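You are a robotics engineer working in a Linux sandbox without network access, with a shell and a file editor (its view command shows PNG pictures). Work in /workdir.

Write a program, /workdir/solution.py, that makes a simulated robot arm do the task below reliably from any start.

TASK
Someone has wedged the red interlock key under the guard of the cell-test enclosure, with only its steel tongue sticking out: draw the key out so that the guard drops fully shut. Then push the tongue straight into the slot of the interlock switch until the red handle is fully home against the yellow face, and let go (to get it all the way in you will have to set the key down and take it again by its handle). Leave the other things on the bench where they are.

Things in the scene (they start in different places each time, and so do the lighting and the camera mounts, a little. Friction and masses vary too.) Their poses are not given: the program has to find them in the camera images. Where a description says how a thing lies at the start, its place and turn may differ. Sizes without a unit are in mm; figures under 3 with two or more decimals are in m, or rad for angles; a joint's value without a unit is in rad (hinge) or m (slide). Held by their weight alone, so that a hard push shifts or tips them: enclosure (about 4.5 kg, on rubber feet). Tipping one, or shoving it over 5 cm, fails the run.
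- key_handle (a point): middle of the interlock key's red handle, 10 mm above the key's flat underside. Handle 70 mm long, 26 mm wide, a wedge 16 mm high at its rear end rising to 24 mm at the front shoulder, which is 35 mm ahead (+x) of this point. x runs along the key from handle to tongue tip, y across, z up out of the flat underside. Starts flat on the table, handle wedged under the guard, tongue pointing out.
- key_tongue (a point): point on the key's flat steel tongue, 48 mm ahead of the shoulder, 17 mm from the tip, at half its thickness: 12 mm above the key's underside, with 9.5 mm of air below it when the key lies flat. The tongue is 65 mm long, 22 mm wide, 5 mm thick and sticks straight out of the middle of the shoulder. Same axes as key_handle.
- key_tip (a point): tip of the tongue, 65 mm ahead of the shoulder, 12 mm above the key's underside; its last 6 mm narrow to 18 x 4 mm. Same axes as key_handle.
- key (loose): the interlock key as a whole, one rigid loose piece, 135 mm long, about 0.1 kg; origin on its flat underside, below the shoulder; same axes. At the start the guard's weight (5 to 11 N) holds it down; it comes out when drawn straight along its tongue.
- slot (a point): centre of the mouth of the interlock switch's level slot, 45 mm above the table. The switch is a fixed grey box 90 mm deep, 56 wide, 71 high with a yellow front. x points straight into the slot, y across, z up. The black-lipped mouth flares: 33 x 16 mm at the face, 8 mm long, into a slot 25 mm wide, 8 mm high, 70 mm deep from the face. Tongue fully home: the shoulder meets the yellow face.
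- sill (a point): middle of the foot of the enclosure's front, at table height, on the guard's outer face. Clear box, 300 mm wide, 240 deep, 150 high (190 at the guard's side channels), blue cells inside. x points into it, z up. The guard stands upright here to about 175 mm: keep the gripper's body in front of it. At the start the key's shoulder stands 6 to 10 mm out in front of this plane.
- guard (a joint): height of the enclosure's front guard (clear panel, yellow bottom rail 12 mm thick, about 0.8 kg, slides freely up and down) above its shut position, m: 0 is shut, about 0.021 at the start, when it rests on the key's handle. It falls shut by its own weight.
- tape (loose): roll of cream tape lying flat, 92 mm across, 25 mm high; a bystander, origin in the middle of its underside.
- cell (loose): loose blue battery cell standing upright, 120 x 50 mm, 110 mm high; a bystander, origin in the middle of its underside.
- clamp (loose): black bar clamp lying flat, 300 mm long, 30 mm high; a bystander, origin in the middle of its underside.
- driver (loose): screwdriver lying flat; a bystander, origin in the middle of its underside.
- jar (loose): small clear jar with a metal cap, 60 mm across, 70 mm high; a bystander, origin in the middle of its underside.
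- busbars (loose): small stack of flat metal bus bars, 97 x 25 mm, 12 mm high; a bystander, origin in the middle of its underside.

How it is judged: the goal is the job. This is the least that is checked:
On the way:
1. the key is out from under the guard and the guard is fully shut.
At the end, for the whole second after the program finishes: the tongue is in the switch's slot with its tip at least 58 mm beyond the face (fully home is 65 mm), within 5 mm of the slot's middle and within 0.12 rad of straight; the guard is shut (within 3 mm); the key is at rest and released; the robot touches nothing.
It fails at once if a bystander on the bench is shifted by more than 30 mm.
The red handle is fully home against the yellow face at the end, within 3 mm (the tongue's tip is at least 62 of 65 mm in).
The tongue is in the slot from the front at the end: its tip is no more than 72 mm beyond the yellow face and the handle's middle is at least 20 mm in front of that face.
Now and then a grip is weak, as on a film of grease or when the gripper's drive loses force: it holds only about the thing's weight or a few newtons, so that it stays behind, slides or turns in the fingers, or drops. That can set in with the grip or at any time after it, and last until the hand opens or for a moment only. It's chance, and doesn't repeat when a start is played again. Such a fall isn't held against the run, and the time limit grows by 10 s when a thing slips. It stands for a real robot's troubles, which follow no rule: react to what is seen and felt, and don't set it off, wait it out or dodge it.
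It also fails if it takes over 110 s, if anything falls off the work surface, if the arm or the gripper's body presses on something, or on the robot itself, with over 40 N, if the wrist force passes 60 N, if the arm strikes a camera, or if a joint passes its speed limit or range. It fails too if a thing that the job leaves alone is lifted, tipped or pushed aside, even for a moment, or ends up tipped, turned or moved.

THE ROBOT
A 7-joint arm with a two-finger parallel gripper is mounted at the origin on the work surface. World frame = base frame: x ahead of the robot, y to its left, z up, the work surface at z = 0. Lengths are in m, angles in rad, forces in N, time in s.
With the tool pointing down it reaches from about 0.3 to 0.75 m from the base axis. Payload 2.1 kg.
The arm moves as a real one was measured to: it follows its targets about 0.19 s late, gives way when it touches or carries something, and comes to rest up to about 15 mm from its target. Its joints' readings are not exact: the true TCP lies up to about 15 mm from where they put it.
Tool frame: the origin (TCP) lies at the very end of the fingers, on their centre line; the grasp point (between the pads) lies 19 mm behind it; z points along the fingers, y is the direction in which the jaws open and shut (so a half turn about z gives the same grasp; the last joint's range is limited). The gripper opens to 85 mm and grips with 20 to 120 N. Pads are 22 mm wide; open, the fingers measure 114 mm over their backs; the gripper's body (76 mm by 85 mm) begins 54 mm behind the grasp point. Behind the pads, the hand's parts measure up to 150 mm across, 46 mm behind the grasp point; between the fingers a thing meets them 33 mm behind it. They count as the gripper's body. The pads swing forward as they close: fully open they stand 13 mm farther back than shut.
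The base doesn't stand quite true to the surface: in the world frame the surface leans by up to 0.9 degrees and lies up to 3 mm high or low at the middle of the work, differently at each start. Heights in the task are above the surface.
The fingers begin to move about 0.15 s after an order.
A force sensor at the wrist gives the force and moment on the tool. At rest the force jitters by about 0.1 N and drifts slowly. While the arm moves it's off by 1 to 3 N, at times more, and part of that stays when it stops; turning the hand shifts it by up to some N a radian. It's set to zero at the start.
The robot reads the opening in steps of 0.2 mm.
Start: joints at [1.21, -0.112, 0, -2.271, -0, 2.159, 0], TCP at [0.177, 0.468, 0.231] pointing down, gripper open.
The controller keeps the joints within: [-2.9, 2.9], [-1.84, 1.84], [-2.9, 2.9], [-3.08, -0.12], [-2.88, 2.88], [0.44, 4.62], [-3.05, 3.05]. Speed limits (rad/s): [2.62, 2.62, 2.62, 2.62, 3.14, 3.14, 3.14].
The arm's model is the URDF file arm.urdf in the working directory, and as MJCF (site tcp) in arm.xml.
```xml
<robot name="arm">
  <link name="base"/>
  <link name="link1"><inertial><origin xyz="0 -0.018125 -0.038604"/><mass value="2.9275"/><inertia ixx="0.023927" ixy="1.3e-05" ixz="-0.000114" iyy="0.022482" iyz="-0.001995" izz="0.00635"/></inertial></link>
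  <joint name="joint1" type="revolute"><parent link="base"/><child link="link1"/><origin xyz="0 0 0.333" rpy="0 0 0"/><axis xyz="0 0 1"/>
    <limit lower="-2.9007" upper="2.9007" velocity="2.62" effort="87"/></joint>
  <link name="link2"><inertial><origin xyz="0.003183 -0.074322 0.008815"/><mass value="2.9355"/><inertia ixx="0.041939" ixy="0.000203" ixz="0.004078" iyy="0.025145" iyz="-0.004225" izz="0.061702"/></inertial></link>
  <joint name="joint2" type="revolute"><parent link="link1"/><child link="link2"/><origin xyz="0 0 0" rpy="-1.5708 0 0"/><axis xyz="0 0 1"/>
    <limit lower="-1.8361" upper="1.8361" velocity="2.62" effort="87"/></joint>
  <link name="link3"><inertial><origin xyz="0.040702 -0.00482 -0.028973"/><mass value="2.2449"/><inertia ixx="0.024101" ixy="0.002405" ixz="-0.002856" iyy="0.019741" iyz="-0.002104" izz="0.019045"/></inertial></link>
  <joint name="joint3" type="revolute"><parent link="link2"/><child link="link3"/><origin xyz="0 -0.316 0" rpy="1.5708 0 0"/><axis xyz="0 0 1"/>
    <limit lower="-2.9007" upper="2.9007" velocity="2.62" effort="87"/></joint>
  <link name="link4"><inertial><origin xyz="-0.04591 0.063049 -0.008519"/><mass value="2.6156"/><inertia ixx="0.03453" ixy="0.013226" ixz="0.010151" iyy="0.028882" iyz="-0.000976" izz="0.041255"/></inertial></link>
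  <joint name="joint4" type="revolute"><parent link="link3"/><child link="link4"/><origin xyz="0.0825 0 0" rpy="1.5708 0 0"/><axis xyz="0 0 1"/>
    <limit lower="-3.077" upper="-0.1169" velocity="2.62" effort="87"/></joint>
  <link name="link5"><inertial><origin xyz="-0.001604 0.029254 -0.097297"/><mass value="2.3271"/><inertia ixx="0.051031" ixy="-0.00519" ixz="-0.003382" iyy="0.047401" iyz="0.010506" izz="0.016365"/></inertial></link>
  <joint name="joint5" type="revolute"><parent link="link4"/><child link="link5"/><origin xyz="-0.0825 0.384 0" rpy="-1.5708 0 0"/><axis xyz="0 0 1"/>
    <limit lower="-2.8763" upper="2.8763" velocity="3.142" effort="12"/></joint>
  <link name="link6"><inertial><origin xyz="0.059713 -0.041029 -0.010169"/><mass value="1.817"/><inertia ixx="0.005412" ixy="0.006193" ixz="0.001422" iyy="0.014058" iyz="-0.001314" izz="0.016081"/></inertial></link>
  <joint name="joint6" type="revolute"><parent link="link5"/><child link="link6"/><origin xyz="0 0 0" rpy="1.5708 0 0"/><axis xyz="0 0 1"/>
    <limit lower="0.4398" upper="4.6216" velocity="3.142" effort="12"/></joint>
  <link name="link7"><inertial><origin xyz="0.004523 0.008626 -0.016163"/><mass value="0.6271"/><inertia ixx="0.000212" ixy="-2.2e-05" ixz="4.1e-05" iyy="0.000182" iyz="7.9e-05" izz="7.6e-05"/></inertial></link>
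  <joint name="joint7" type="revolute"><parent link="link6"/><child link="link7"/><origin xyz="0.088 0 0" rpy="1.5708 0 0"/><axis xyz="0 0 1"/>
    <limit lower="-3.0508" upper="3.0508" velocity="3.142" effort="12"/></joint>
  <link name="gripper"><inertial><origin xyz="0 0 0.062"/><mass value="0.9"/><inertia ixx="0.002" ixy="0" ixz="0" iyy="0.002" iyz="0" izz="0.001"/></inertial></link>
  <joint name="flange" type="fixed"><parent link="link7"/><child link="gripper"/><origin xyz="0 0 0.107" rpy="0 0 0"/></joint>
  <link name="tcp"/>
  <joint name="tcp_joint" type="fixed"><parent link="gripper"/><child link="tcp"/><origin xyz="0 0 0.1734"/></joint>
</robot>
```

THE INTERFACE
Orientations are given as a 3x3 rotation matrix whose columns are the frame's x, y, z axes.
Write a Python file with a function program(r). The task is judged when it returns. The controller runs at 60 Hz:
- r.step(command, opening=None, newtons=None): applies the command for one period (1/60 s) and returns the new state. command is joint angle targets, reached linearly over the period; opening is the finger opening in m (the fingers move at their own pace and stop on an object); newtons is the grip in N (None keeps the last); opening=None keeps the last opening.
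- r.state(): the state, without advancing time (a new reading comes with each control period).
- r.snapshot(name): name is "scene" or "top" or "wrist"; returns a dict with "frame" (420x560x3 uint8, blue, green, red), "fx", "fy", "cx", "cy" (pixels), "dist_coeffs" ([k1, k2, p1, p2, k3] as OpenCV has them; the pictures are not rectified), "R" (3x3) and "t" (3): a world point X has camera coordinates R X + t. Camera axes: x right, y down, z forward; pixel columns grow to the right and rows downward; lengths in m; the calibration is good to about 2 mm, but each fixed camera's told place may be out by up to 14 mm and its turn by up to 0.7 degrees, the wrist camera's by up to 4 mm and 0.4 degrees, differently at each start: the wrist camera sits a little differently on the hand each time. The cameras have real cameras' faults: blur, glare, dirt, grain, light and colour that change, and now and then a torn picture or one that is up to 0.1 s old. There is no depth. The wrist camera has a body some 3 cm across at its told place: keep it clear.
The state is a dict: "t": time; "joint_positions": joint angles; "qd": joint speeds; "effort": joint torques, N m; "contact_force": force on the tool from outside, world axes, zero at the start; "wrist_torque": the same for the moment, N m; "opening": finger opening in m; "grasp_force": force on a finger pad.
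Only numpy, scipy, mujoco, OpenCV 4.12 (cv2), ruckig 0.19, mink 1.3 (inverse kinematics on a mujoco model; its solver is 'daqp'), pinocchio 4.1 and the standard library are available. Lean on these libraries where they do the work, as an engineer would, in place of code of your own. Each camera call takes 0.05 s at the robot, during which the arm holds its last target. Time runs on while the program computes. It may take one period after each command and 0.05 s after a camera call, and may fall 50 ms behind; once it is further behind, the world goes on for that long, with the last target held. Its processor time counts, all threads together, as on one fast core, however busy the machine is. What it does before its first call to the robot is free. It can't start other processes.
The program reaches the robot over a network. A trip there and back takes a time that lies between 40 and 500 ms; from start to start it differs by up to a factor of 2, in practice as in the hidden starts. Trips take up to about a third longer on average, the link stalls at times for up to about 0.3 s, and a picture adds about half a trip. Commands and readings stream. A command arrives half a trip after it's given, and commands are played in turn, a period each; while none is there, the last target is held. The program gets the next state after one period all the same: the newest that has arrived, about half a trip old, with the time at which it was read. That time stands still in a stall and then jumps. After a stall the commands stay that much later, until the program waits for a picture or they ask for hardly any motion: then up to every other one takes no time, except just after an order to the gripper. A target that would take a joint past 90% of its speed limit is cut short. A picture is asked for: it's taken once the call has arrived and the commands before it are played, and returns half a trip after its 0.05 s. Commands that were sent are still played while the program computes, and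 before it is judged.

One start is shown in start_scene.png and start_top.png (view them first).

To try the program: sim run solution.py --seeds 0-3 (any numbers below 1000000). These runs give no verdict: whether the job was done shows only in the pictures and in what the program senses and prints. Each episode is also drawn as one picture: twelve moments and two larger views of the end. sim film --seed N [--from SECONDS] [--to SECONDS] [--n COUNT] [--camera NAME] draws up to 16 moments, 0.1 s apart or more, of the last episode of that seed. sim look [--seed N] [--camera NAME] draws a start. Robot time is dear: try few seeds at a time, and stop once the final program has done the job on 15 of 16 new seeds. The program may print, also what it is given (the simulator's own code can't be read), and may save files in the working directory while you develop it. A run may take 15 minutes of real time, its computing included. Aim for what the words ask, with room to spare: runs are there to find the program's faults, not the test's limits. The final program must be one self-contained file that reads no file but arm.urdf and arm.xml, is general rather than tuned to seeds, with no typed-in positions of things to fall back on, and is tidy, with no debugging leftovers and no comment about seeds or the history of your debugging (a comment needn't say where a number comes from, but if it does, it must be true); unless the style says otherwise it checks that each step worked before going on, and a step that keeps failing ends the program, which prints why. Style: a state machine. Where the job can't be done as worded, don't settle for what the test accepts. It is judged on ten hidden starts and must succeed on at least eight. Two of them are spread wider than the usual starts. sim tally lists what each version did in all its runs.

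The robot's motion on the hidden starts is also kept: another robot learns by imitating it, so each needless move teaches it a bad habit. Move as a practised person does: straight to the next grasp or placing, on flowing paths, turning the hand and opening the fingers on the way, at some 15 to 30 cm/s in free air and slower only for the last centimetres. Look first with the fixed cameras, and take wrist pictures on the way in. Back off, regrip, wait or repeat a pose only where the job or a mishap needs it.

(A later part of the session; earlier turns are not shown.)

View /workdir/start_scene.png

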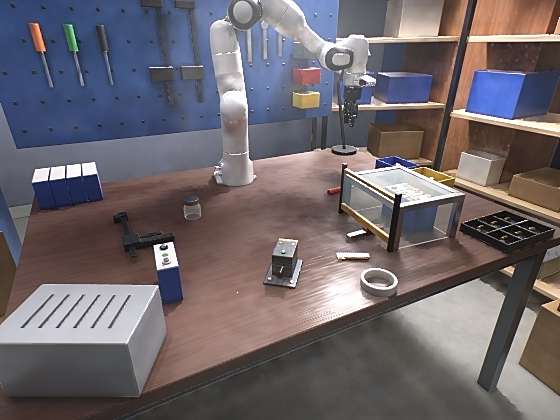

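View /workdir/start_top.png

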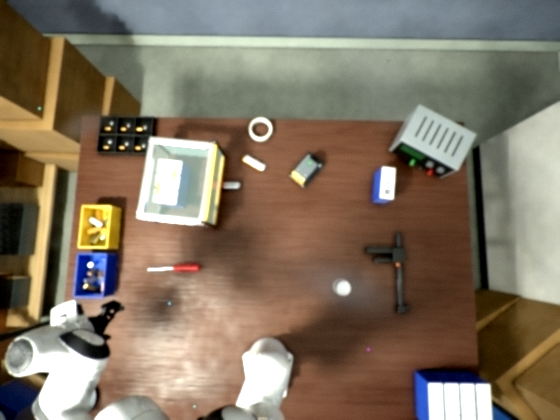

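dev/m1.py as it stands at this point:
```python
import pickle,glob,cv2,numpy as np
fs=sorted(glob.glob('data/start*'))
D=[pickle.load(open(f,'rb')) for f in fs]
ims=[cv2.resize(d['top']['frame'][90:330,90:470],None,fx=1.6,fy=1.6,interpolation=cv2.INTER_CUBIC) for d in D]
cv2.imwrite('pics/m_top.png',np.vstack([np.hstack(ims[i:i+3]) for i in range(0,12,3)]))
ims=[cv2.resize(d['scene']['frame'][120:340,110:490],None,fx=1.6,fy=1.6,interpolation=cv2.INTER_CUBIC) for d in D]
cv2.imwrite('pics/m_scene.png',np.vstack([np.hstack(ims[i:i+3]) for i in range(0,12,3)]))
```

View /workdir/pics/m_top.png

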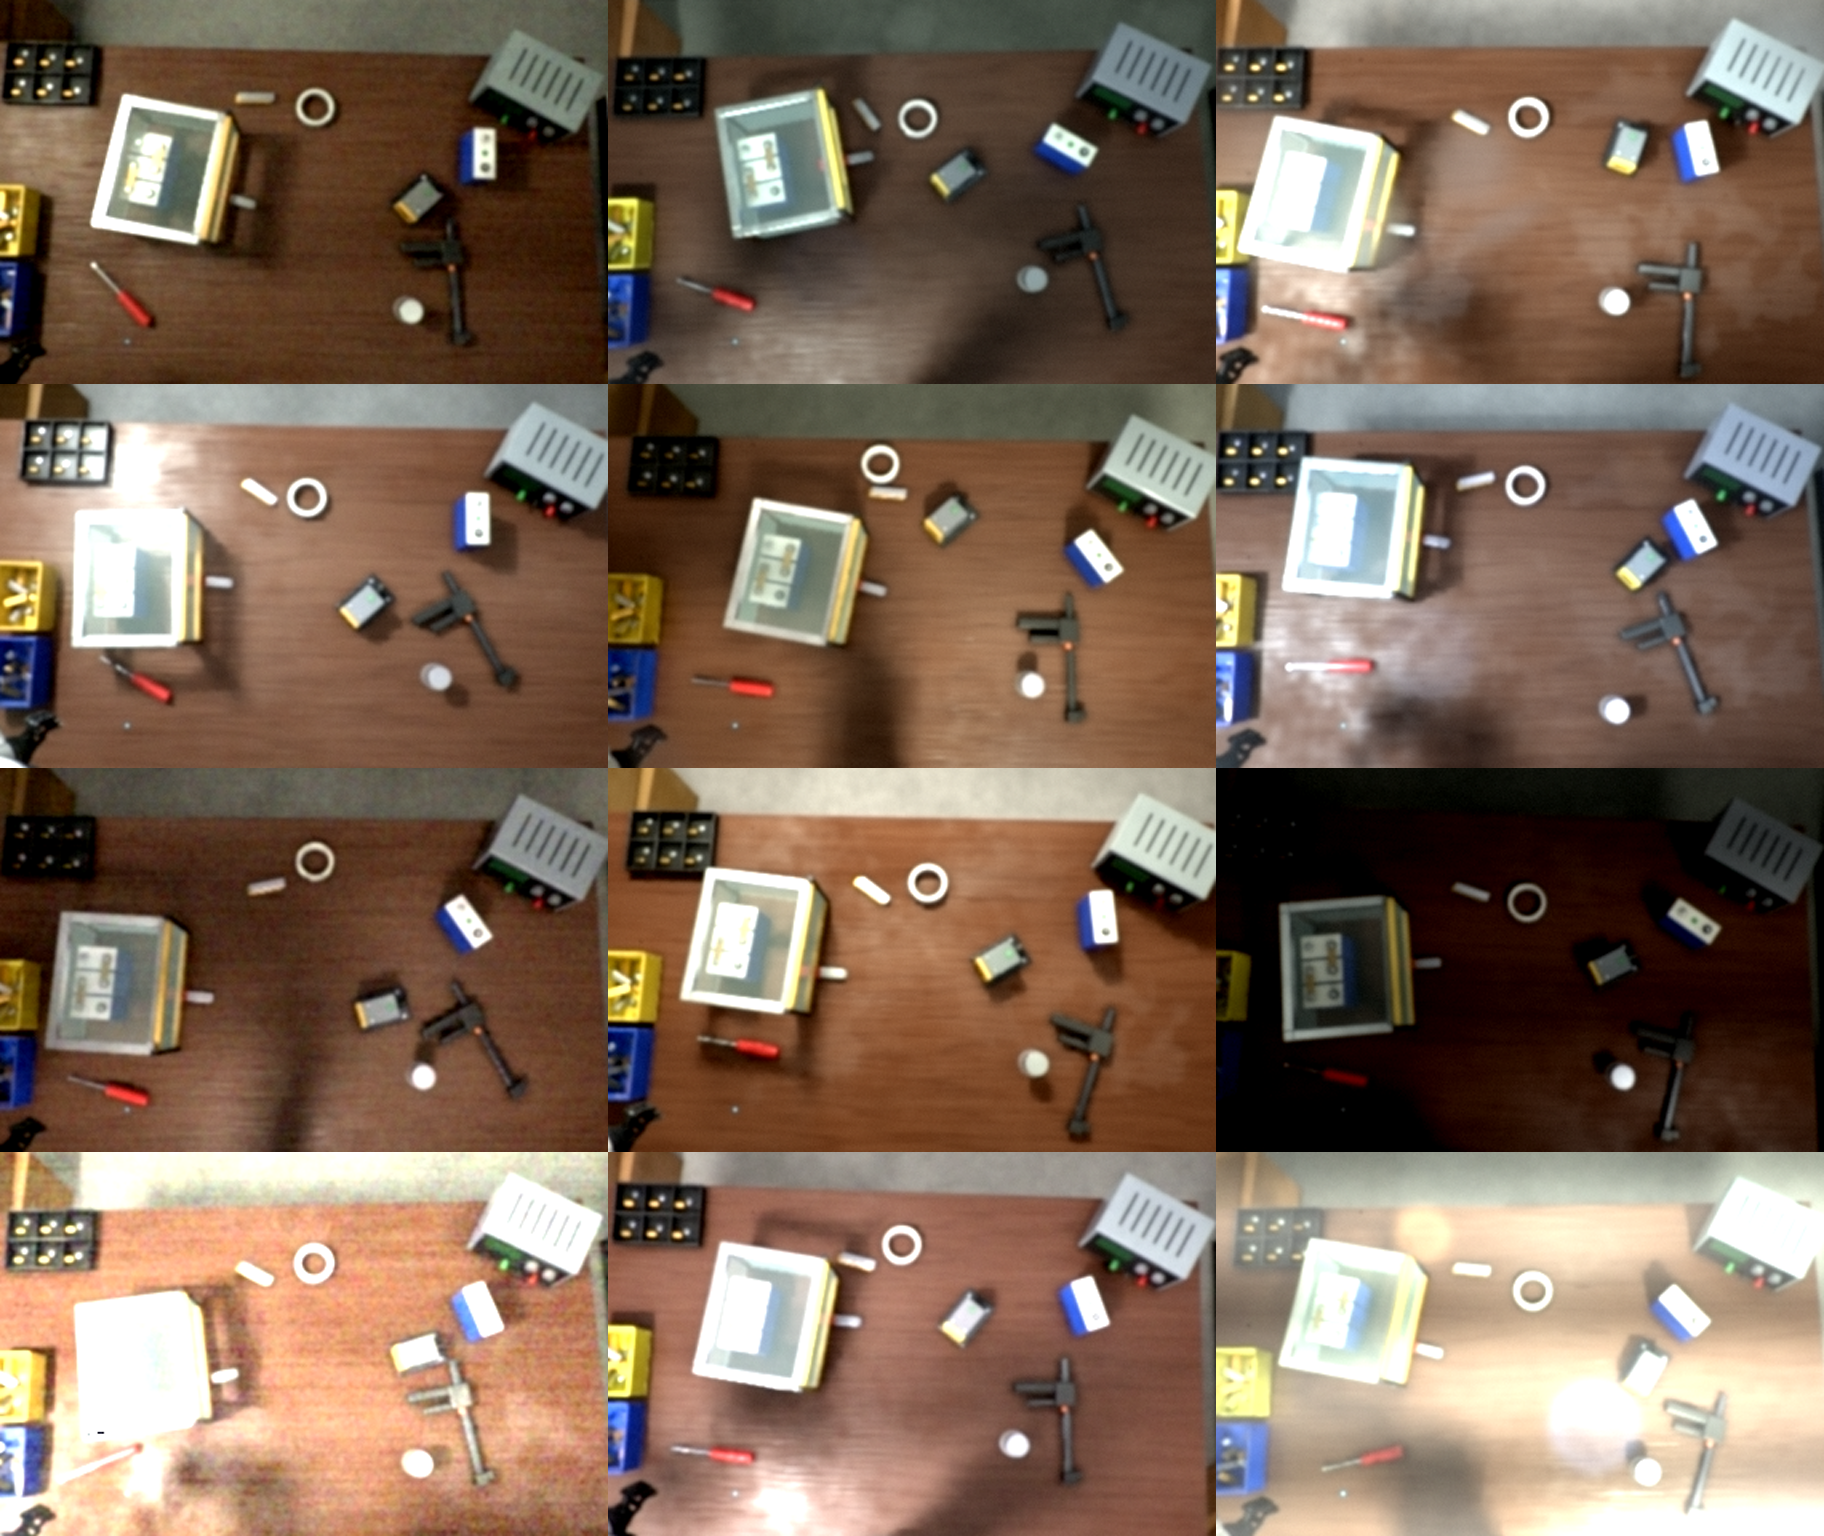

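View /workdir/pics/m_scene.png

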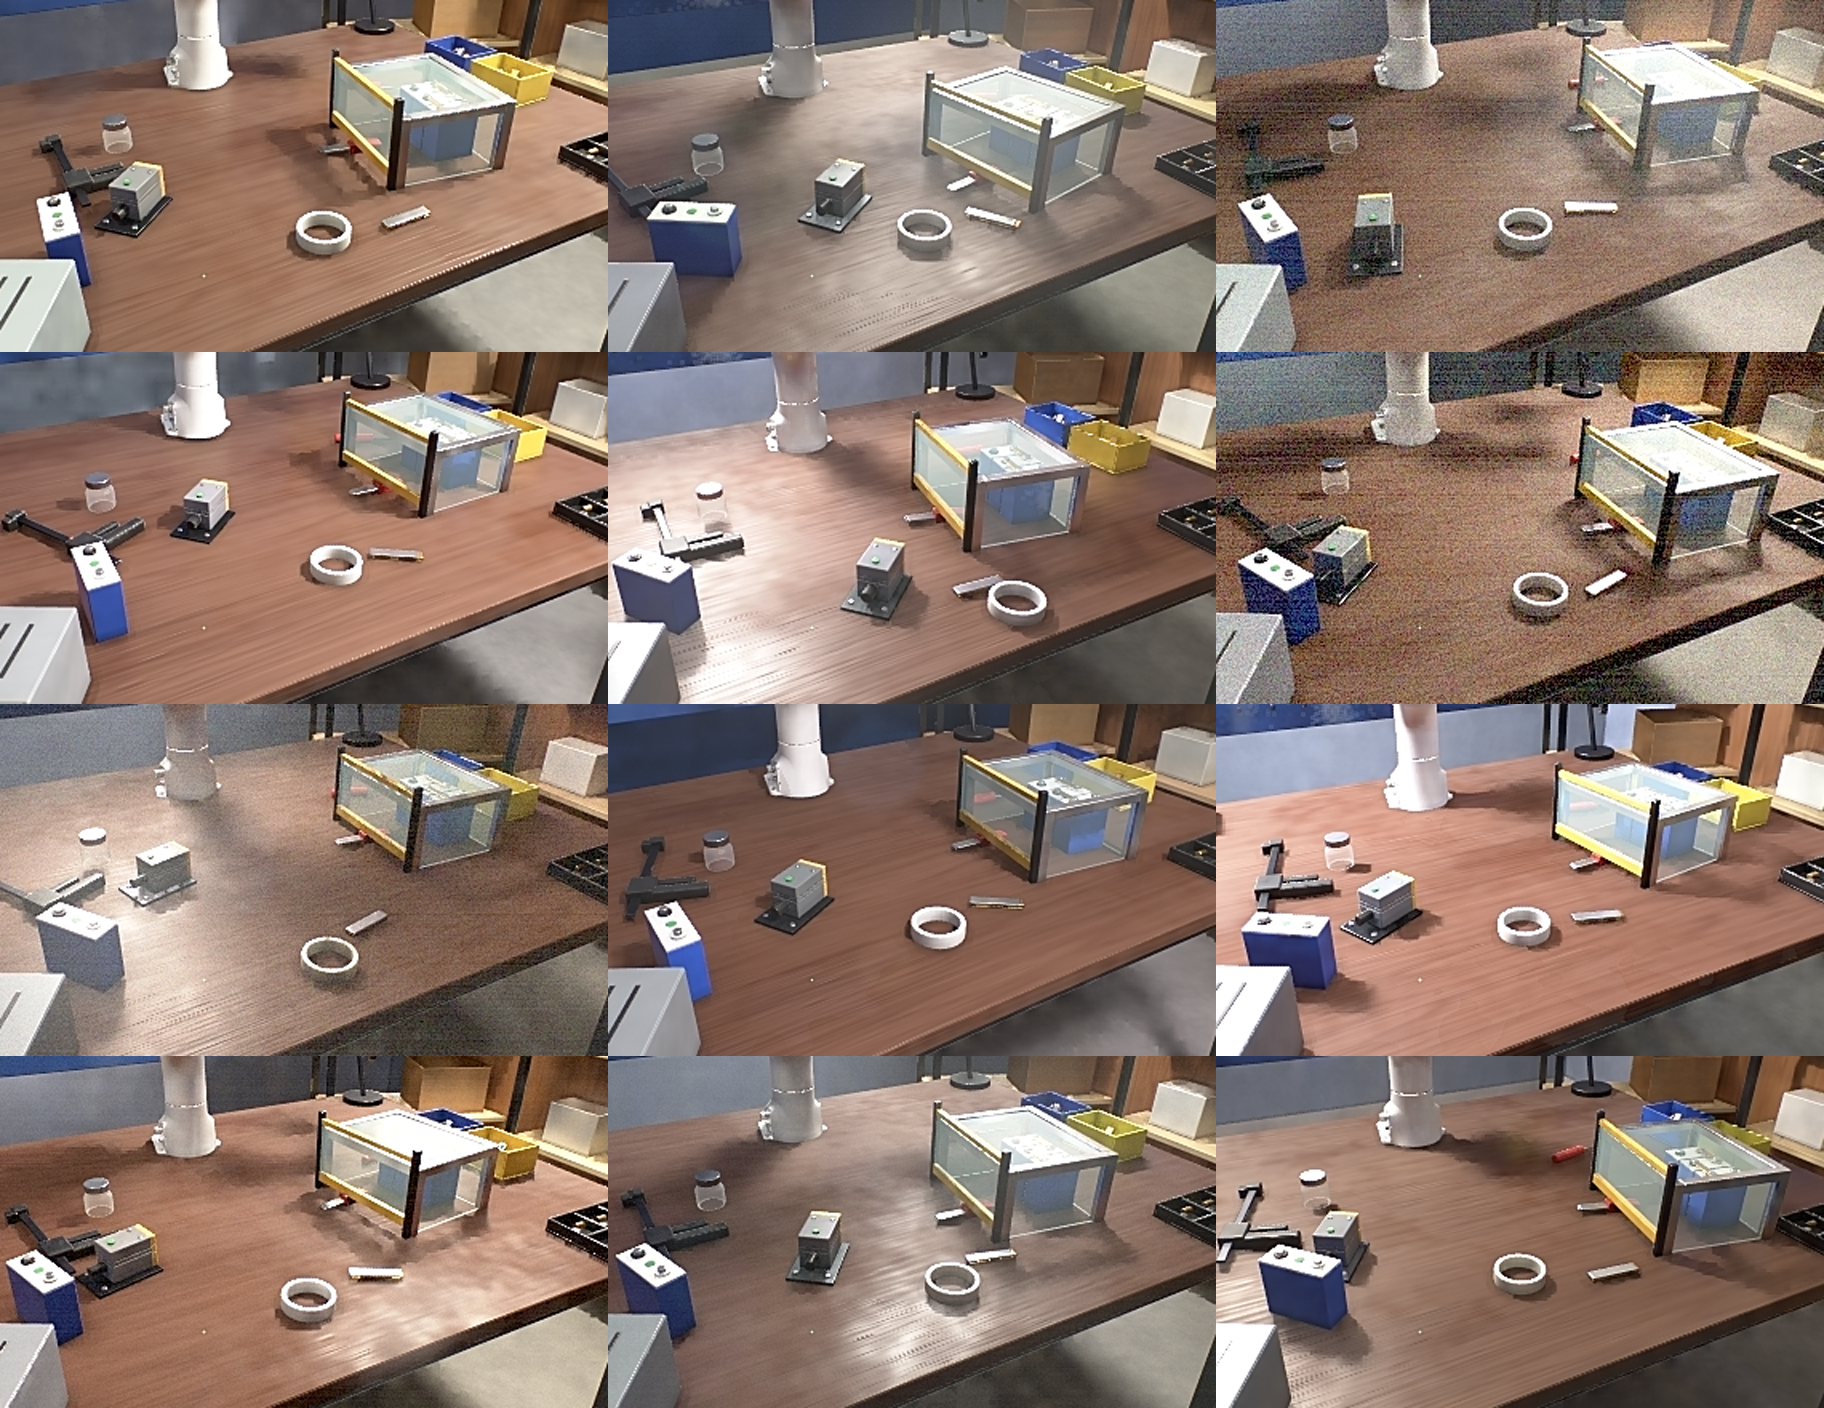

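```bash
cd /workdir; cat > dev/m2.py <<'E'
import pickle,glob,cv2,numpy as np
fs=sorted(glob.glob('data/start*'))
D=[pickle.load(open(f,'rb')) for f in fs]
def back(c,u,v,z):
    K=np.array([[c['fx'],0,c['cx']],[0,c['fy'],c['cy']],[0,0,1]])
    p=cv2.undistortPoints(np.array([[[u,v]]],float),K,np.array(c['dist_coeffs']))[0,0]
    R=np.array(c['R']);o=-R.T@c['t'];d=R.T@[*p,1];return o+d*(z-o[2])/d[2]
sw=[(410,208),(943-608,187),(1625-1216,167),(350,617-384),(935-608,535-384),(1627-1216,578-384),(362,1016-768),(985-608,970-768),(1596-1216,972-768),(397,1360-1152),(955-608,1335-1152),(1636-1216,1385-1152)]
ky=[(255,205),(872-608,157),(1413-1216,231),(232,583-384),(886-608,592-384),(1449-1216,543-384),(213,998-768),(846-608,974-768),(1440-1216,962-768),(236,1375-1152),(860-608,1322-1152),(1443-1216,1354-1152)]
for d,s,k in zip(D,sw,ky):
    f=lambda p:((p[0]+.5)/1.6-.5+90,(p[1]+.5)/1.6-.5+90)
    print(back(d['top'],*f(s),.071).round(3),back(d['top'],*f(k),.012).round(3), (-d['top']['R'].T@d['top']['t']).round(4))
a=cv2.resize(D[7]['scene']['frame'][130:280,190:450],None,fx=6,fy=6,interpolation=cv2.INTER_CUBIC)
b=cv2.resize(D[4]['top']['frame'][130:270,130:390],None,fx=6,fy=6,interpolation=cv2.INTER_CUBIC)
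cv2.imwrite('pics/z.png',np.vstack([a,b]))
E
python dev/m2.py
```

View /workdir/pics/z.png

```text
[ 0.534 -0.309  0.071] [0.544 0.07  0.012] [ 0.3903 -0.0528  1.2326]
[ 0.562 -0.107  0.071] [0.651 0.067 0.012] [ 0.3904 -0.0517  1.2195]
[ 0.623 -0.305  0.071] [0.483 0.208 0.012] [ 0.4039 -0.076   1.2049]
[ 0.447 -0.146  0.071] [0.528 0.147 0.012] [ 0.3884 -0.0608  1.2259]
[ 0.66  -0.085  0.071] [0.528 0.036 0.012] [ 0.3902 -0.0629  1.2196]
[ 0.541 -0.304  0.071] [0.646 0.123 0.012] [ 0.3915 -0.0596  1.2055]
[ 0.435 -0.195  0.071] [0.474 0.166 0.012] [ 0.4275 -0.0712  1.218 ]
[ 0.54  -0.204  0.071] [0.529 0.133 0.012] [ 0.3639 -0.0804  1.2025]
[ 0.535 -0.249  0.071] [0.556 0.13  0.012] [ 0.4169 -0.0491  1.2212]
[ 0.532 -0.265  0.071] [0.513 0.128 0.012] [ 0.4081 -0.0446  1.2263]
[ 0.564 -0.156  0.071] [0.598 0.08  0.012] [ 0.4303 -0.0746  1.2305]
[ 0.449 -0.307  0.071] [0.533 0.162 0.012] [ 0.3757 -0.0572  1.2272]
```

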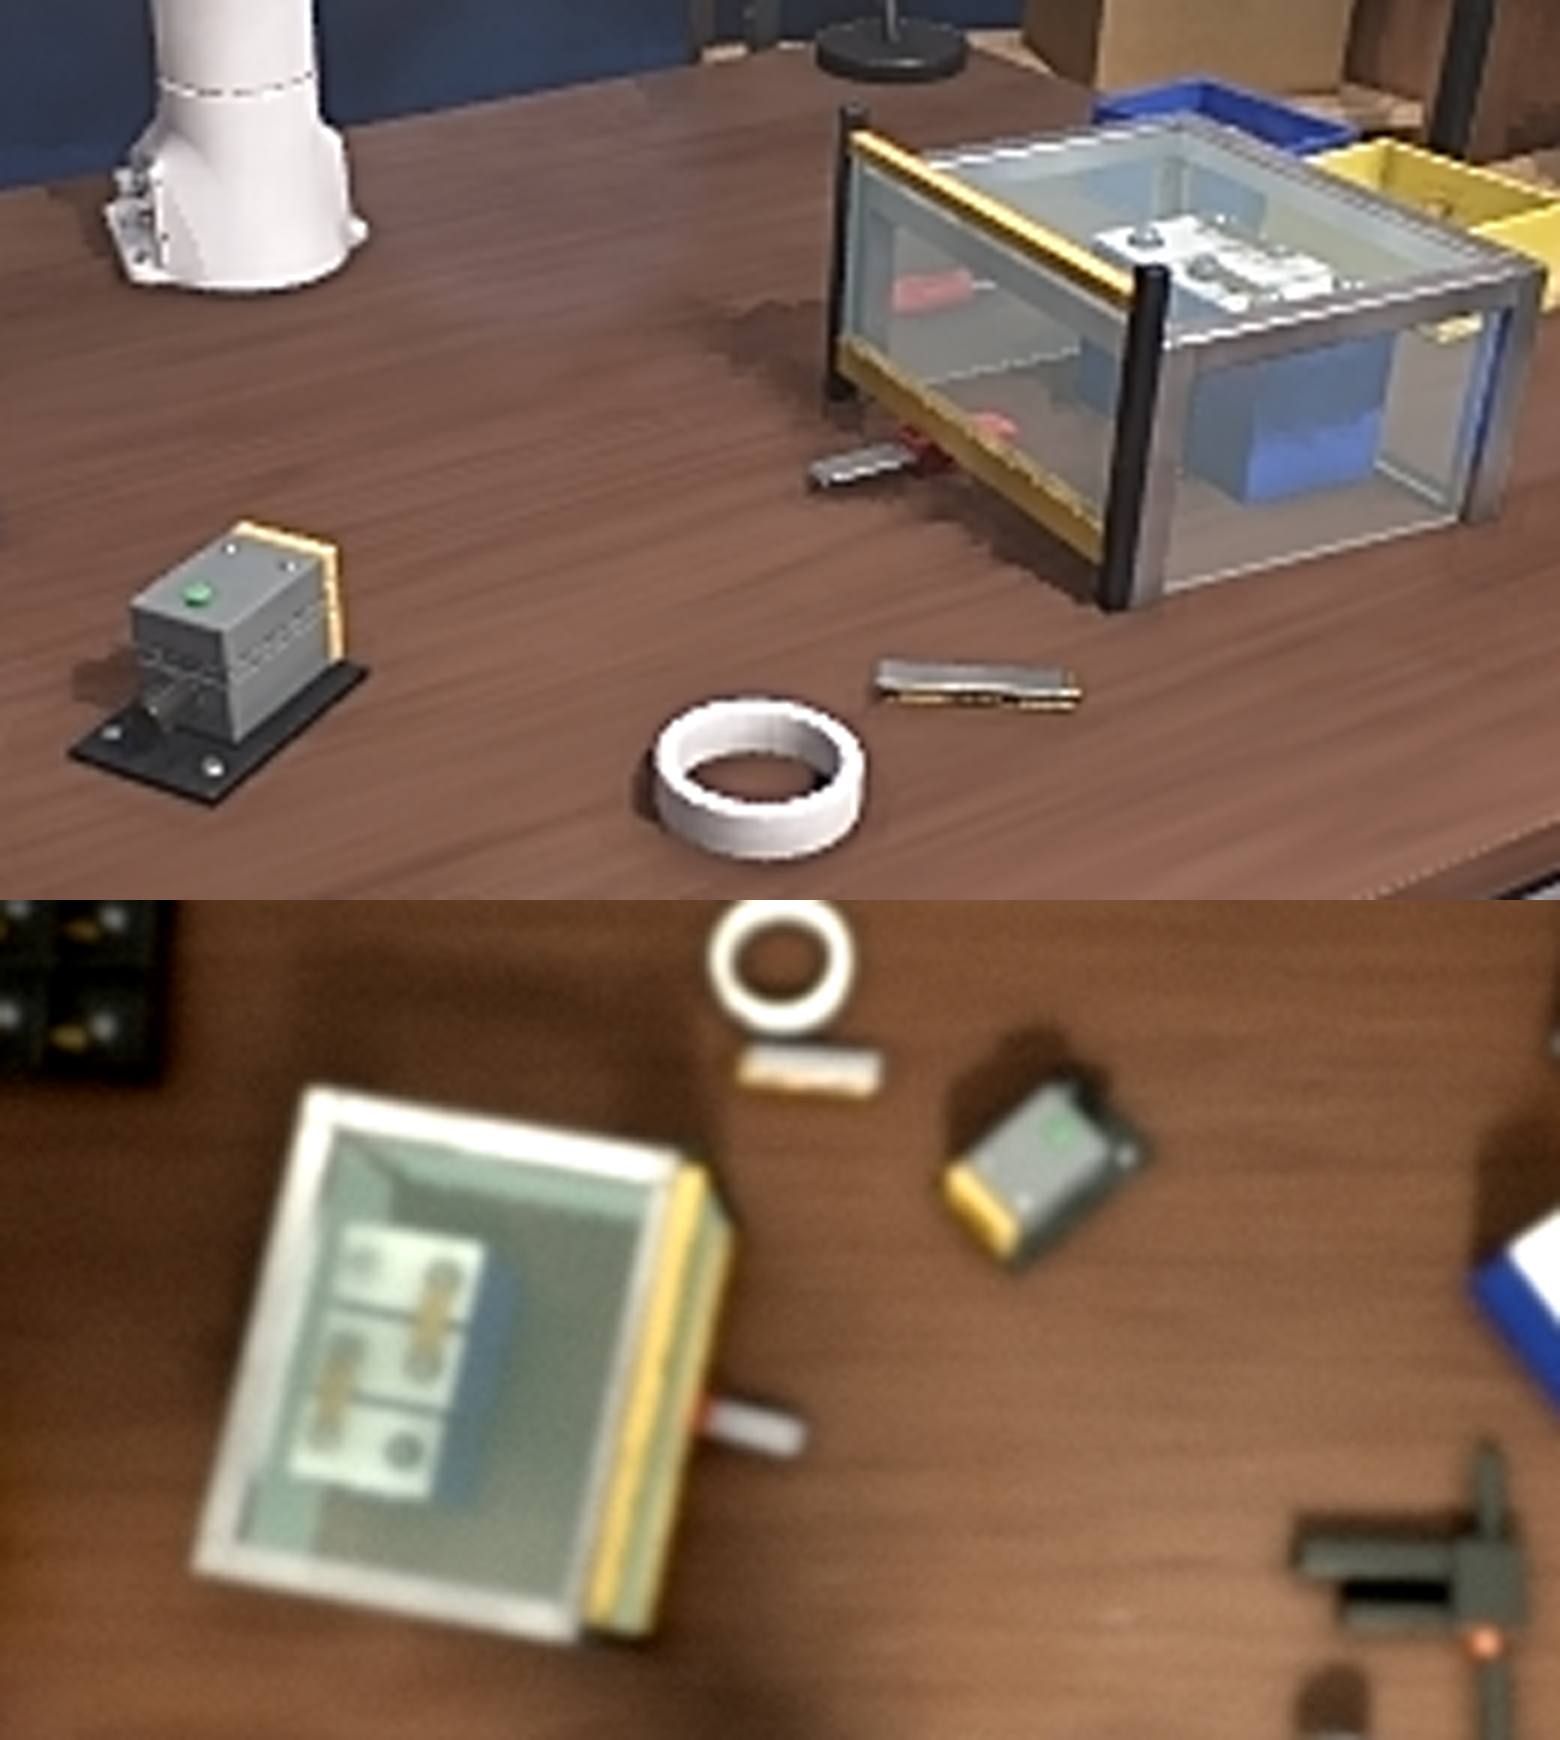

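```bash
cd /workdir; cat > dev/kin.py <<'E'
import numpy as np, mujoco, mink, time
from scipy.spatial.transform import Rotation as Rot
LO=np.array([-2.9,-1.84,-2.9,-3.08,-2.88,.44,-3.05]);HI=np.array([2.9,1.84,2.9,-.12,2.88,4.62,3.05])
def hand_rotation(yaw,tilt):
    # yaw: heading of the camera side; tilt>0: fingers point toward heading
    return Rot.from_euler('ZY',[yaw,np.pi-tilt]).as_matrix()
class Kin:
    def __init__(s):
        s.m=mujoco.MjModel.from_xml_path('arm.xml')
        s.m.jnt_range[:,0]=LO+.1; s.m.jnt_range[:,1]=HI-.1
        s.d=mujoco.MjData(s.m)
        s.c=mink.Configuration(s.m)
        s.task=mink.FrameTask('tcp','site',1.0,0.4,lm_damping=1e-3)
        s.post=mink.PostureTask(s.m,cost=np.array([0,0,1,0,.5,0,0])*1e-3)
        s.post.set_target(np.zeros(7))
        s.lim=[mink.ConfigurationLimit(s.m,gain=0.05)]
    def fk(s,q):
        s.d.qpos[:]=q; mujoco.mj_kinematics(s.m,s.d)
        return s.d.site_xpos[0].copy(), s.d.site_xmat[0].reshape(3,3).copy()
    def ik(s,q,p,R,n=2):
        s.c.update(q)
        s.task.set_target(mink.SE3.from_rotation_and_translation(mink.SO3.from_matrix(R),p))
        for _ in range(n):
            v=mink.solve_ik(s.c,[s.task,s.post],1.0,'daqp',damping=1e-4,limits=s.lim)
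            s.c.integrate_inplace(v,1.0)
        return s.c.q.copy()
if __name__=='__main__':
    np.set_printoptions(precision=2,suppress=True,linewidth=150)
    k=Kin(); print(hand_rotation(0,.2))
    for tilt in (0,.2,.35):
      for (x,y,yaw) in [(.62,-.3,-15),(.62,-.3,0),(.66,-.085,-15),(.66,-.085,5),(.7,-.33,-30),(.43,-.15,-15),(.4,-.1,-40),(.435,-.19,-80)]:
       for back in (.14,.02):
        yw=np.radians(yaw)
        q=np.array([1.21,-.112,0,-2.271,0,2.159,0]);a=np.array([.177,.468,.231,1.21-np.pi,0]);b=np.array([.55,.1,.02,-1.57,0]);c=np.array([x-back*np.cos(yw),y-back*np.sin(yw),.02,yw,tilt])
        t=time.time()
        for u,v in((a,b),(b,c)):
            for s in np.linspace(0,1,100):
                p=u+(v-u)*s; q=k.ik(q,p[:3],hand_rotation(p[3],p[4]))
        P,R=k.fk(q)
        print(tilt,x,y,yaw,back,q,round(np.linalg.norm(P-c[:3])*1e3,1),round(Rot.from_matrix(R.T@hand_rotation(*c[3:])).magnitude(),3),round((time.time()-t)*5,2),'ms')
E
python dev/kin.py
```

```bash
cd /workdir; mkdir -p looks; time (for s in $(seq 100 159); do for c in top scene; do f=$(sim look --seed $s --camera $c | awk '{print $2}'); mv $f looks/${c}_$s.png; done; done); ls looks | wc -l
```

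```text
[[-0.98  0.    0.2 ]
 [ 0.    1.    0.  ]
 [-0.2   0.   -0.98]]
0 0.62 -0.3 -15 0.14 [-1.29  0.57  0.76 -2.17 -0.66  2.49 -2.93] 0.0 0.0 0.58 ms
0 0.62 -0.3 -15 0.02 [-1.09  0.86  0.74 -1.69 -0.72  2.25 -2.93] 0.0 0.0 0.58 ms
0 0.62 -0.3 0 0.14 [-1.74  1.14  1.28 -2.06 -1.3   2.01 -2.94] 1.1 0.006 0.58 ms
0 0.62 -0.3 0 0.02 [-1.42  1.33  1.31 -1.66 -1.36  1.85 -2.94] 5.7 0.021 0.58 ms
0 0.66 -0.085 -15 0.14 [-0.34  0.36  0.23 -2.3  -0.17  2.65 -2.85] 0.0 0.0 0.57 ms
0 0.66 -0.085 -15 0.02 [-0.36  0.63  0.25 -1.83 -0.23  2.44 -2.86] 0.0 0.0 0.58 ms
0 0.66 -0.085 5 0.14 [-1.06  0.54  0.83 -2.25 -0.71  2.51 -2.93] 0.0 0.0 0.57 ms
0 0.66 -0.085 5 0.02 [-0.82  0.81  0.77 -1.79 -0.74  2.29 -2.92] 0.0 0.0 0.63 ms
0 0.7 -0.33 -30 0.14 [-0.69  0.61  0.28 -1.88 -0.25  2.46 -2.88] 0.0 0.0 0.91 ms
0 0.7 -0.33 -30 0.02 [-0.69  0.98  0.37 -1.23 -0.36  2.15 -2.89] 0.0 0.0 0.91 ms
0 0.43 -0.15 -15 0.14 [ 0.64 -0.15 -1.16 -2.96 -0.52  2.87 -2.9 ] 0.0 0.0 0.91 ms
0 0.43 -0.15 -15 0.02 [-1.15  0.24  0.73 -2.59 -0.42  2.74 -2.91] 0.0 0.0 0.95 ms
0 0.4 -0.1 -40 0.14 [ 1.08 -0.37 -1.42 -2.97 -1.04  2.71 -1.78] 0.0 0.0 0.85 ms
0 0.4 -0.1 -40 0.02 [-0.1   0.09 -0.11 -2.74  0.03  2.83 -2.69] 0.0 0.0 0.76 ms
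0 0.435 -0.19 -80 0.14 [ 0.05  0.13 -0.16 -2.68  0.06  2.81 -1.92] 0.0 0.0 0.81 ms
0 0.435 -0.19 -80 0.02 [-0.18  0.23 -0.18 -2.52  0.11  2.74 -2.2 ] 0.0 0.0 0.71 ms
0.2 0.62 -0.3 -15 0.14 [-1.22  0.46  0.62 -2.35 -0.68  2.86 -2.91] 0.0 0.0 0.79 ms
0.2 0.62 -0.3 -15 0.02 [-1.07  0.72  0.6  -1.91 -0.68  2.63 -2.91] 0.0 0.0 0.77 ms
0.2 0.62 -0.3 0 0.14 [-1.83  1.01  1.19 -2.2  -1.32  2.37 -2.94] 0.3 0.004 0.57 ms
0.2 0.62 -0.3 0 0.02 [-1.51  1.18  1.18 -1.84 -1.31  2.23 -2.94] 1.5 0.008 0.57 ms
0.2 0.66 -0.085 -15 0.14 [-0.16  0.31  0.05 -2.47 -0.25  2.97 -2.76] 0.0 0.0 0.57 ms
0.2 0.66 -0.085 -15 0.02 [-0.27  0.55  0.13 -2.05 -0.26  2.78 -2.81] 0.0 0.0 0.57 ms
0.2 0.66 -0.085 5 0.14 [-0.99  0.43  0.67 -2.41 -0.74  2.88 -2.91] 0.0 0.0 0.57 ms
0.2 0.66 -0.085 5 0.02 [-0.8   0.68  0.64 -2.   -0.72  2.67 -2.91] 0.0 0.0 0.57 ms
0.2 0.7 -0.33 -30 0.14 [-0.59  0.52  0.15 -2.09 -0.26  2.8  -2.84] 0.0 0.0 0.57 ms
0.2 0.7 -0.33 -30 0.02 [-0.64  0.82  0.24 -1.56 -0.32  2.54 -2.86] 0.0 0.0 0.57 ms
0.2 0.43 -0.15 -15 0.14 [-0.83  0.01  0.1  -2.97 -1.34  3.23 -2.26] 1.0 0.002 0.58 ms
0.2 0.43 -0.15 -15 0.02 [-0.83  0.17  0.37 -2.75 -0.48  3.1  -2.87] 0.0 0.0 0.59 ms
0.2 0.4 -0.1 -40 0.14 [ 1.17 -0.39 -1.49 -2.97 -1.56  2.69 -1.27] 8.6 0.005 0.58 ms
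0.2 0.4 -0.1 -40 0.02 [ 0.09  0.09 -0.41 -2.83 -0.72  3.08 -2.04] 0.0 0.0 0.57 ms
0.2 0.435 -0.19 -80 0.14 [ 0.27  0.13 -0.36 -2.69 -0.5   2.83 -1.35] 0.0 0.0 0.57 ms
0.2 0.435 -0.19 -80 0.02 [ 0.05  0.22 -0.38 -2.59 -0.36  2.88 -1.73] 0.0 0.0 0.57 ms
0.35 0.62 -0.3 -15 0.14 [-1.03  0.41  0.36 -2.44 -0.72  3.15 -2.87] 0.0 0.0 0.58 ms
0.35 0.62 -0.3 -15 0.02 [-0.98  0.65  0.45 -2.04 -0.68  2.92 -2.89] 0.0 0.0 0.59 ms
0.35 0.62 -0.3 0 0.14 [-1.82  0.87  1.05 -2.28 -1.32  2.7  -2.93] 0.4 0.002 0.63 ms
0.35 0.62 -0.3 0 0.02 [-1.52  1.05  1.04 -1.94 -1.27  2.55 -2.93] 0.6 0.002 0.59 ms
0.35 0.66 -0.085 -15 0.14 [ 0.1   0.33 -0.27 -2.54 -0.6   3.23 -2.42] 0.0 0.0 0.58 ms
0.35 0.66 -0.085 -15 0.02 [-0.15  0.52  0.   -2.17 -0.34  3.03 -2.7 ] 0.0 0.0 0.6 ms
0.35 0.66 -0.085 5 0.14 [-0.76  0.38  0.38 -2.51 -0.78  3.18 -2.87] 0.0 0.0 0.61 ms
0.35 0.66 -0.085 5 0.02 [-0.71  0.61  0.48 -2.12 -0.72  2.96 -2.88] 0.0 0.0 0.66 ms
0.35 0.7 -0.33 -30 0.14 [-0.46  0.5   0.01 -2.21 -0.32  3.06 -2.76] 0.0 0.0 0.69 ms
0.35 0.7 -0.33 -30 0.02 [-0.57  0.76  0.13 -1.72 -0.32  2.82 -2.82] 0.0 0.0 0.7 ms
0.35 0.43 -0.15 -15 0.14 [-1.92  0.16  1.28 -2.8  -2.64  3.11 -0.91] 0.1 0.0 0.8 ms
0.35 0.43 -0.15 -15 0.02 [ 0.07  0.25 -0.62 -2.78 -0.89  3.44 -2.48] 0.0 0.0 0.77 ms
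0.35 0.4 -0.1 -40 0.14 [-0.33 -0.07  0.18 -2.97 -1.88  2.97 -0.72] 4.8 0.003 0.74 ms
0.35 0.4 -0.1 -40 0.02 [ 0.27  0.14 -0.63 -2.71 -1.77  3.1  -1.02] 0.0 0.0 0.76 ms
0.35 0.435 -0.19 -80 0.14 [ 0.41  0.15 -0.45 -2.67 -0.83  2.76 -1.  ] 0.0 0.0 0.74 ms
0.35 0.435 -0.19 -80 0.02 [ 0.25  0.25 -0.57 -2.59 -0.78  2.89 -1.29] 0.0 0.0 0.89 ms
```

```text
120

real	7m15.569s
user	0m6.339s
sys	0m2.036s
```

```bash
cd /workdir; cat > dev/m3.py <<'E'
import cv2,numpy as np
ims=[]
for s in range(100,160):
    im=cv2.imread(f'looks/top_{s}.png')[105:325,120:440].copy()
    cv2.putText(im,str(s),(2,215),0,.5,(0,255,0),1); ims.append(im)
cv2.imwrite('pics/m_top.png',np.vstack([np.hstack(ims[i:i+6]) for i in range(0,60,6)]))
E
python dev/m3.py
```

View /workdir/pics/m_top.png

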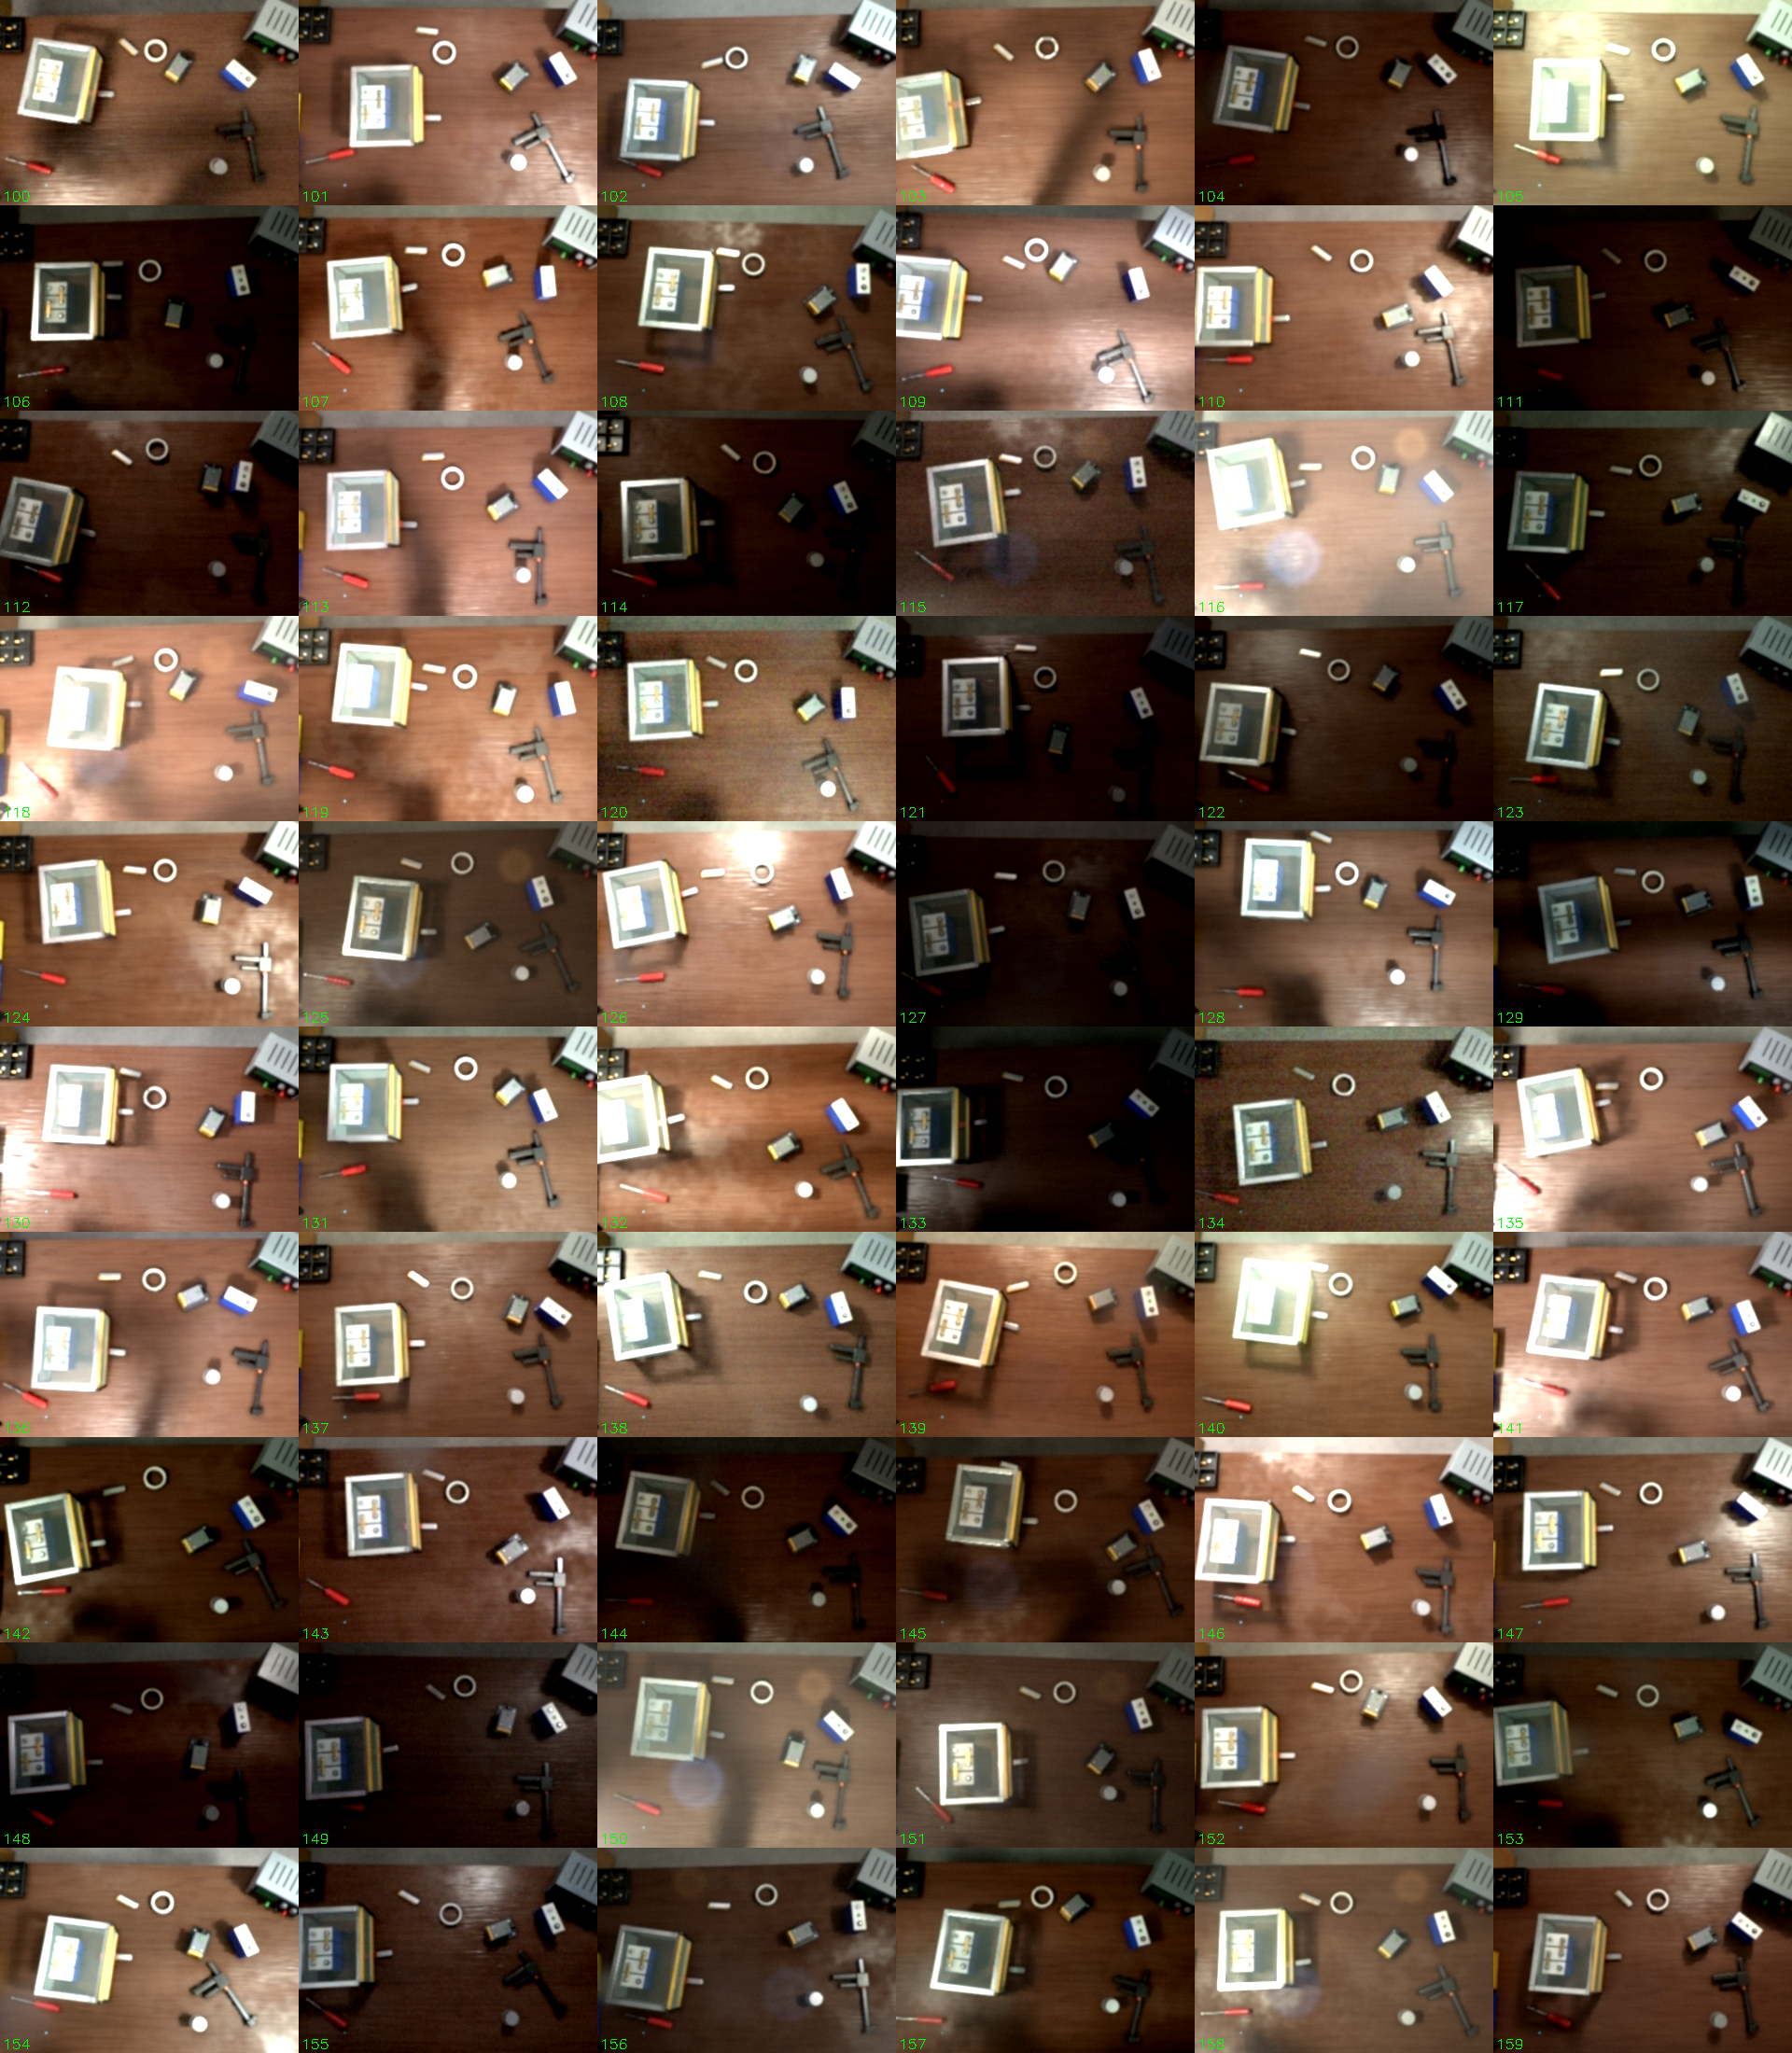

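```bash
cd /workdir; cat > dev/survey_body.py <<'E'
import pickle
LAB={(.3903,-.0528):((.534,-.309,-49),(.544,.07,-101)),(.3904,-.0517):((.562,-.107,-53),(.651,.067,-79)),(.4039,-.076):((.623,-.305,-14),(.483,.208,-100)),
(.3884,-.0608):((.447,-.146,-45),(.528,.147,-91)),(.3902,-.0629):((.66,-.085,-45),(.528,.036,-101)),(.3915,-.0596):((.541,-.304,-48),(.646,.123,-95)),
(.4275,-.0712):((.435,-.195,-75),(.474,.166,-93)),(.3639,-.0804):((.54,-.204,-60),(.529,.133,-94)),(.4169,-.0491):((.535,-.249,-58),(.556,.13,-87))}
def program(r):
    k=Kin(); s=r.state(); top=r.snapshot('top'); o=-top['R'].T@top['t']
    key_=min(LAB,key=lambda a:np.hypot(a[0]-o[0],a[1]-o[1])); sw,ky=LAB[key_]
    log=[];shots=[('top',top,s)]
    S={'q':s['joint_positions'].copy()}
    p,R=k.fk(S['q']); S['p']=np.array([*p,1.21-np.pi,0])
    def tick(p,op=None):
        S['q']=k.ik(S['q'],p[:3],hand_rotation(p[3],p[4])); S['p']=p
        s=r.step(S['q'],op); log.append((p.copy(),S['q'].copy(),s))
    def go(pts,T,op=None):
        P=np.array([S['p']]+pts); n=int(T*60)
        for i in range(1,n+1):
            u=i/n;u=u**3*(10-15*u+6*u*u);Q=P
            while len(Q)>1:Q=Q[:-1]*(1-u)+Q[1:]*u
            tick(Q[0],op)
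    def hold(T,op=None):
        for i in range(int(T*60)):tick(S['p'],op)
    def shot(n): 
        c=r.snapshot('wrist'); shots.append((n,c,r.state()))
    def at(o,d,z,t=0,l=0):
        y=np.radians(o[2]);return np.array([o[0]+d*np.cos(y)-l*np.sin(y),o[1]+d*np.sin(y)+l*np.cos(y),z,y,t])
    a=S['p'].copy();a[2]=.30;a[:2]+=[.12,-.15]
    go([a,at(ky,.05,.36),at(ky,.03,.10,-.12)],3.0); shot('key0'); hold(.5); shot('key1')
    go([at(ky,.015,.05,-.12)],1,.05); hold(.6); shot('key2')
    for d in ([.002,0,0],[.002,0,0],[0,0,.002],[0,0,.002],[0,.002,0],[0,.002,0]):
        go([S['p']+np.array(d+[0,0])],.2);hold(.6)
    go([at(ky,.015,.16),at(sw,-.07,.2),at(sw,-.07,.10)],2.5); hold(.6); shot('sw0')
    go([at(sw,-.13,.10)],1); hold(.6); shot('sw1')
    go([at(sw,-.10,.045)],1,.026); hold(.6); shot('sw2')
    go([at(sw,-.06,.045)],1,.0); hold(.6); shot('sw3')
    pickle.dump((log,shots),open('data/survey_%d.pkl'%list(LAB).index(key_),'wb'))
E
sed '/^if __name__/,$d' dev/kin.py | cat - dev/survey_body.py > dev/survey.py; sim run dev/survey.py --seeds 0,3,5,8
```

```text
seed 0: ran (25.28 s)
  peaks (forces smoothed over 0.04 s; joint_speed as a share of its limit): {'wrist_N': 8.51, 'joint_speed': 0.8}
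seed 3: ran (26.17 s)
  peaks (forces smoothed over 0.04 s; joint_speed as a share of its limit): {'wrist_N': 1.13, 'joint_speed': 0.4}
seed 5: ran (24.31 s)
  peaks (forces smoothed over 0.04 s; joint_speed as a share of its limit): {'wrist_N': 1.35, 'joint_speed': 0.49}
seed 8: ran (23.59 s)
  peaks (forces smoothed over 0.04 s; joint_speed as a share of its limit): {'wrist_N': 3.08, 'joint_speed': 0.4}
seed 0 drawn, picture: /workdir/pics/film_16_0.png
seed 3 drawn, picture: /workdir/pics/film_16_3.png
seed 5 drawn, picture: /workdir/pics/film_16_5.png
seed 8 drawn, picture: /workdir/pics/film_16_8.png
4 run
```

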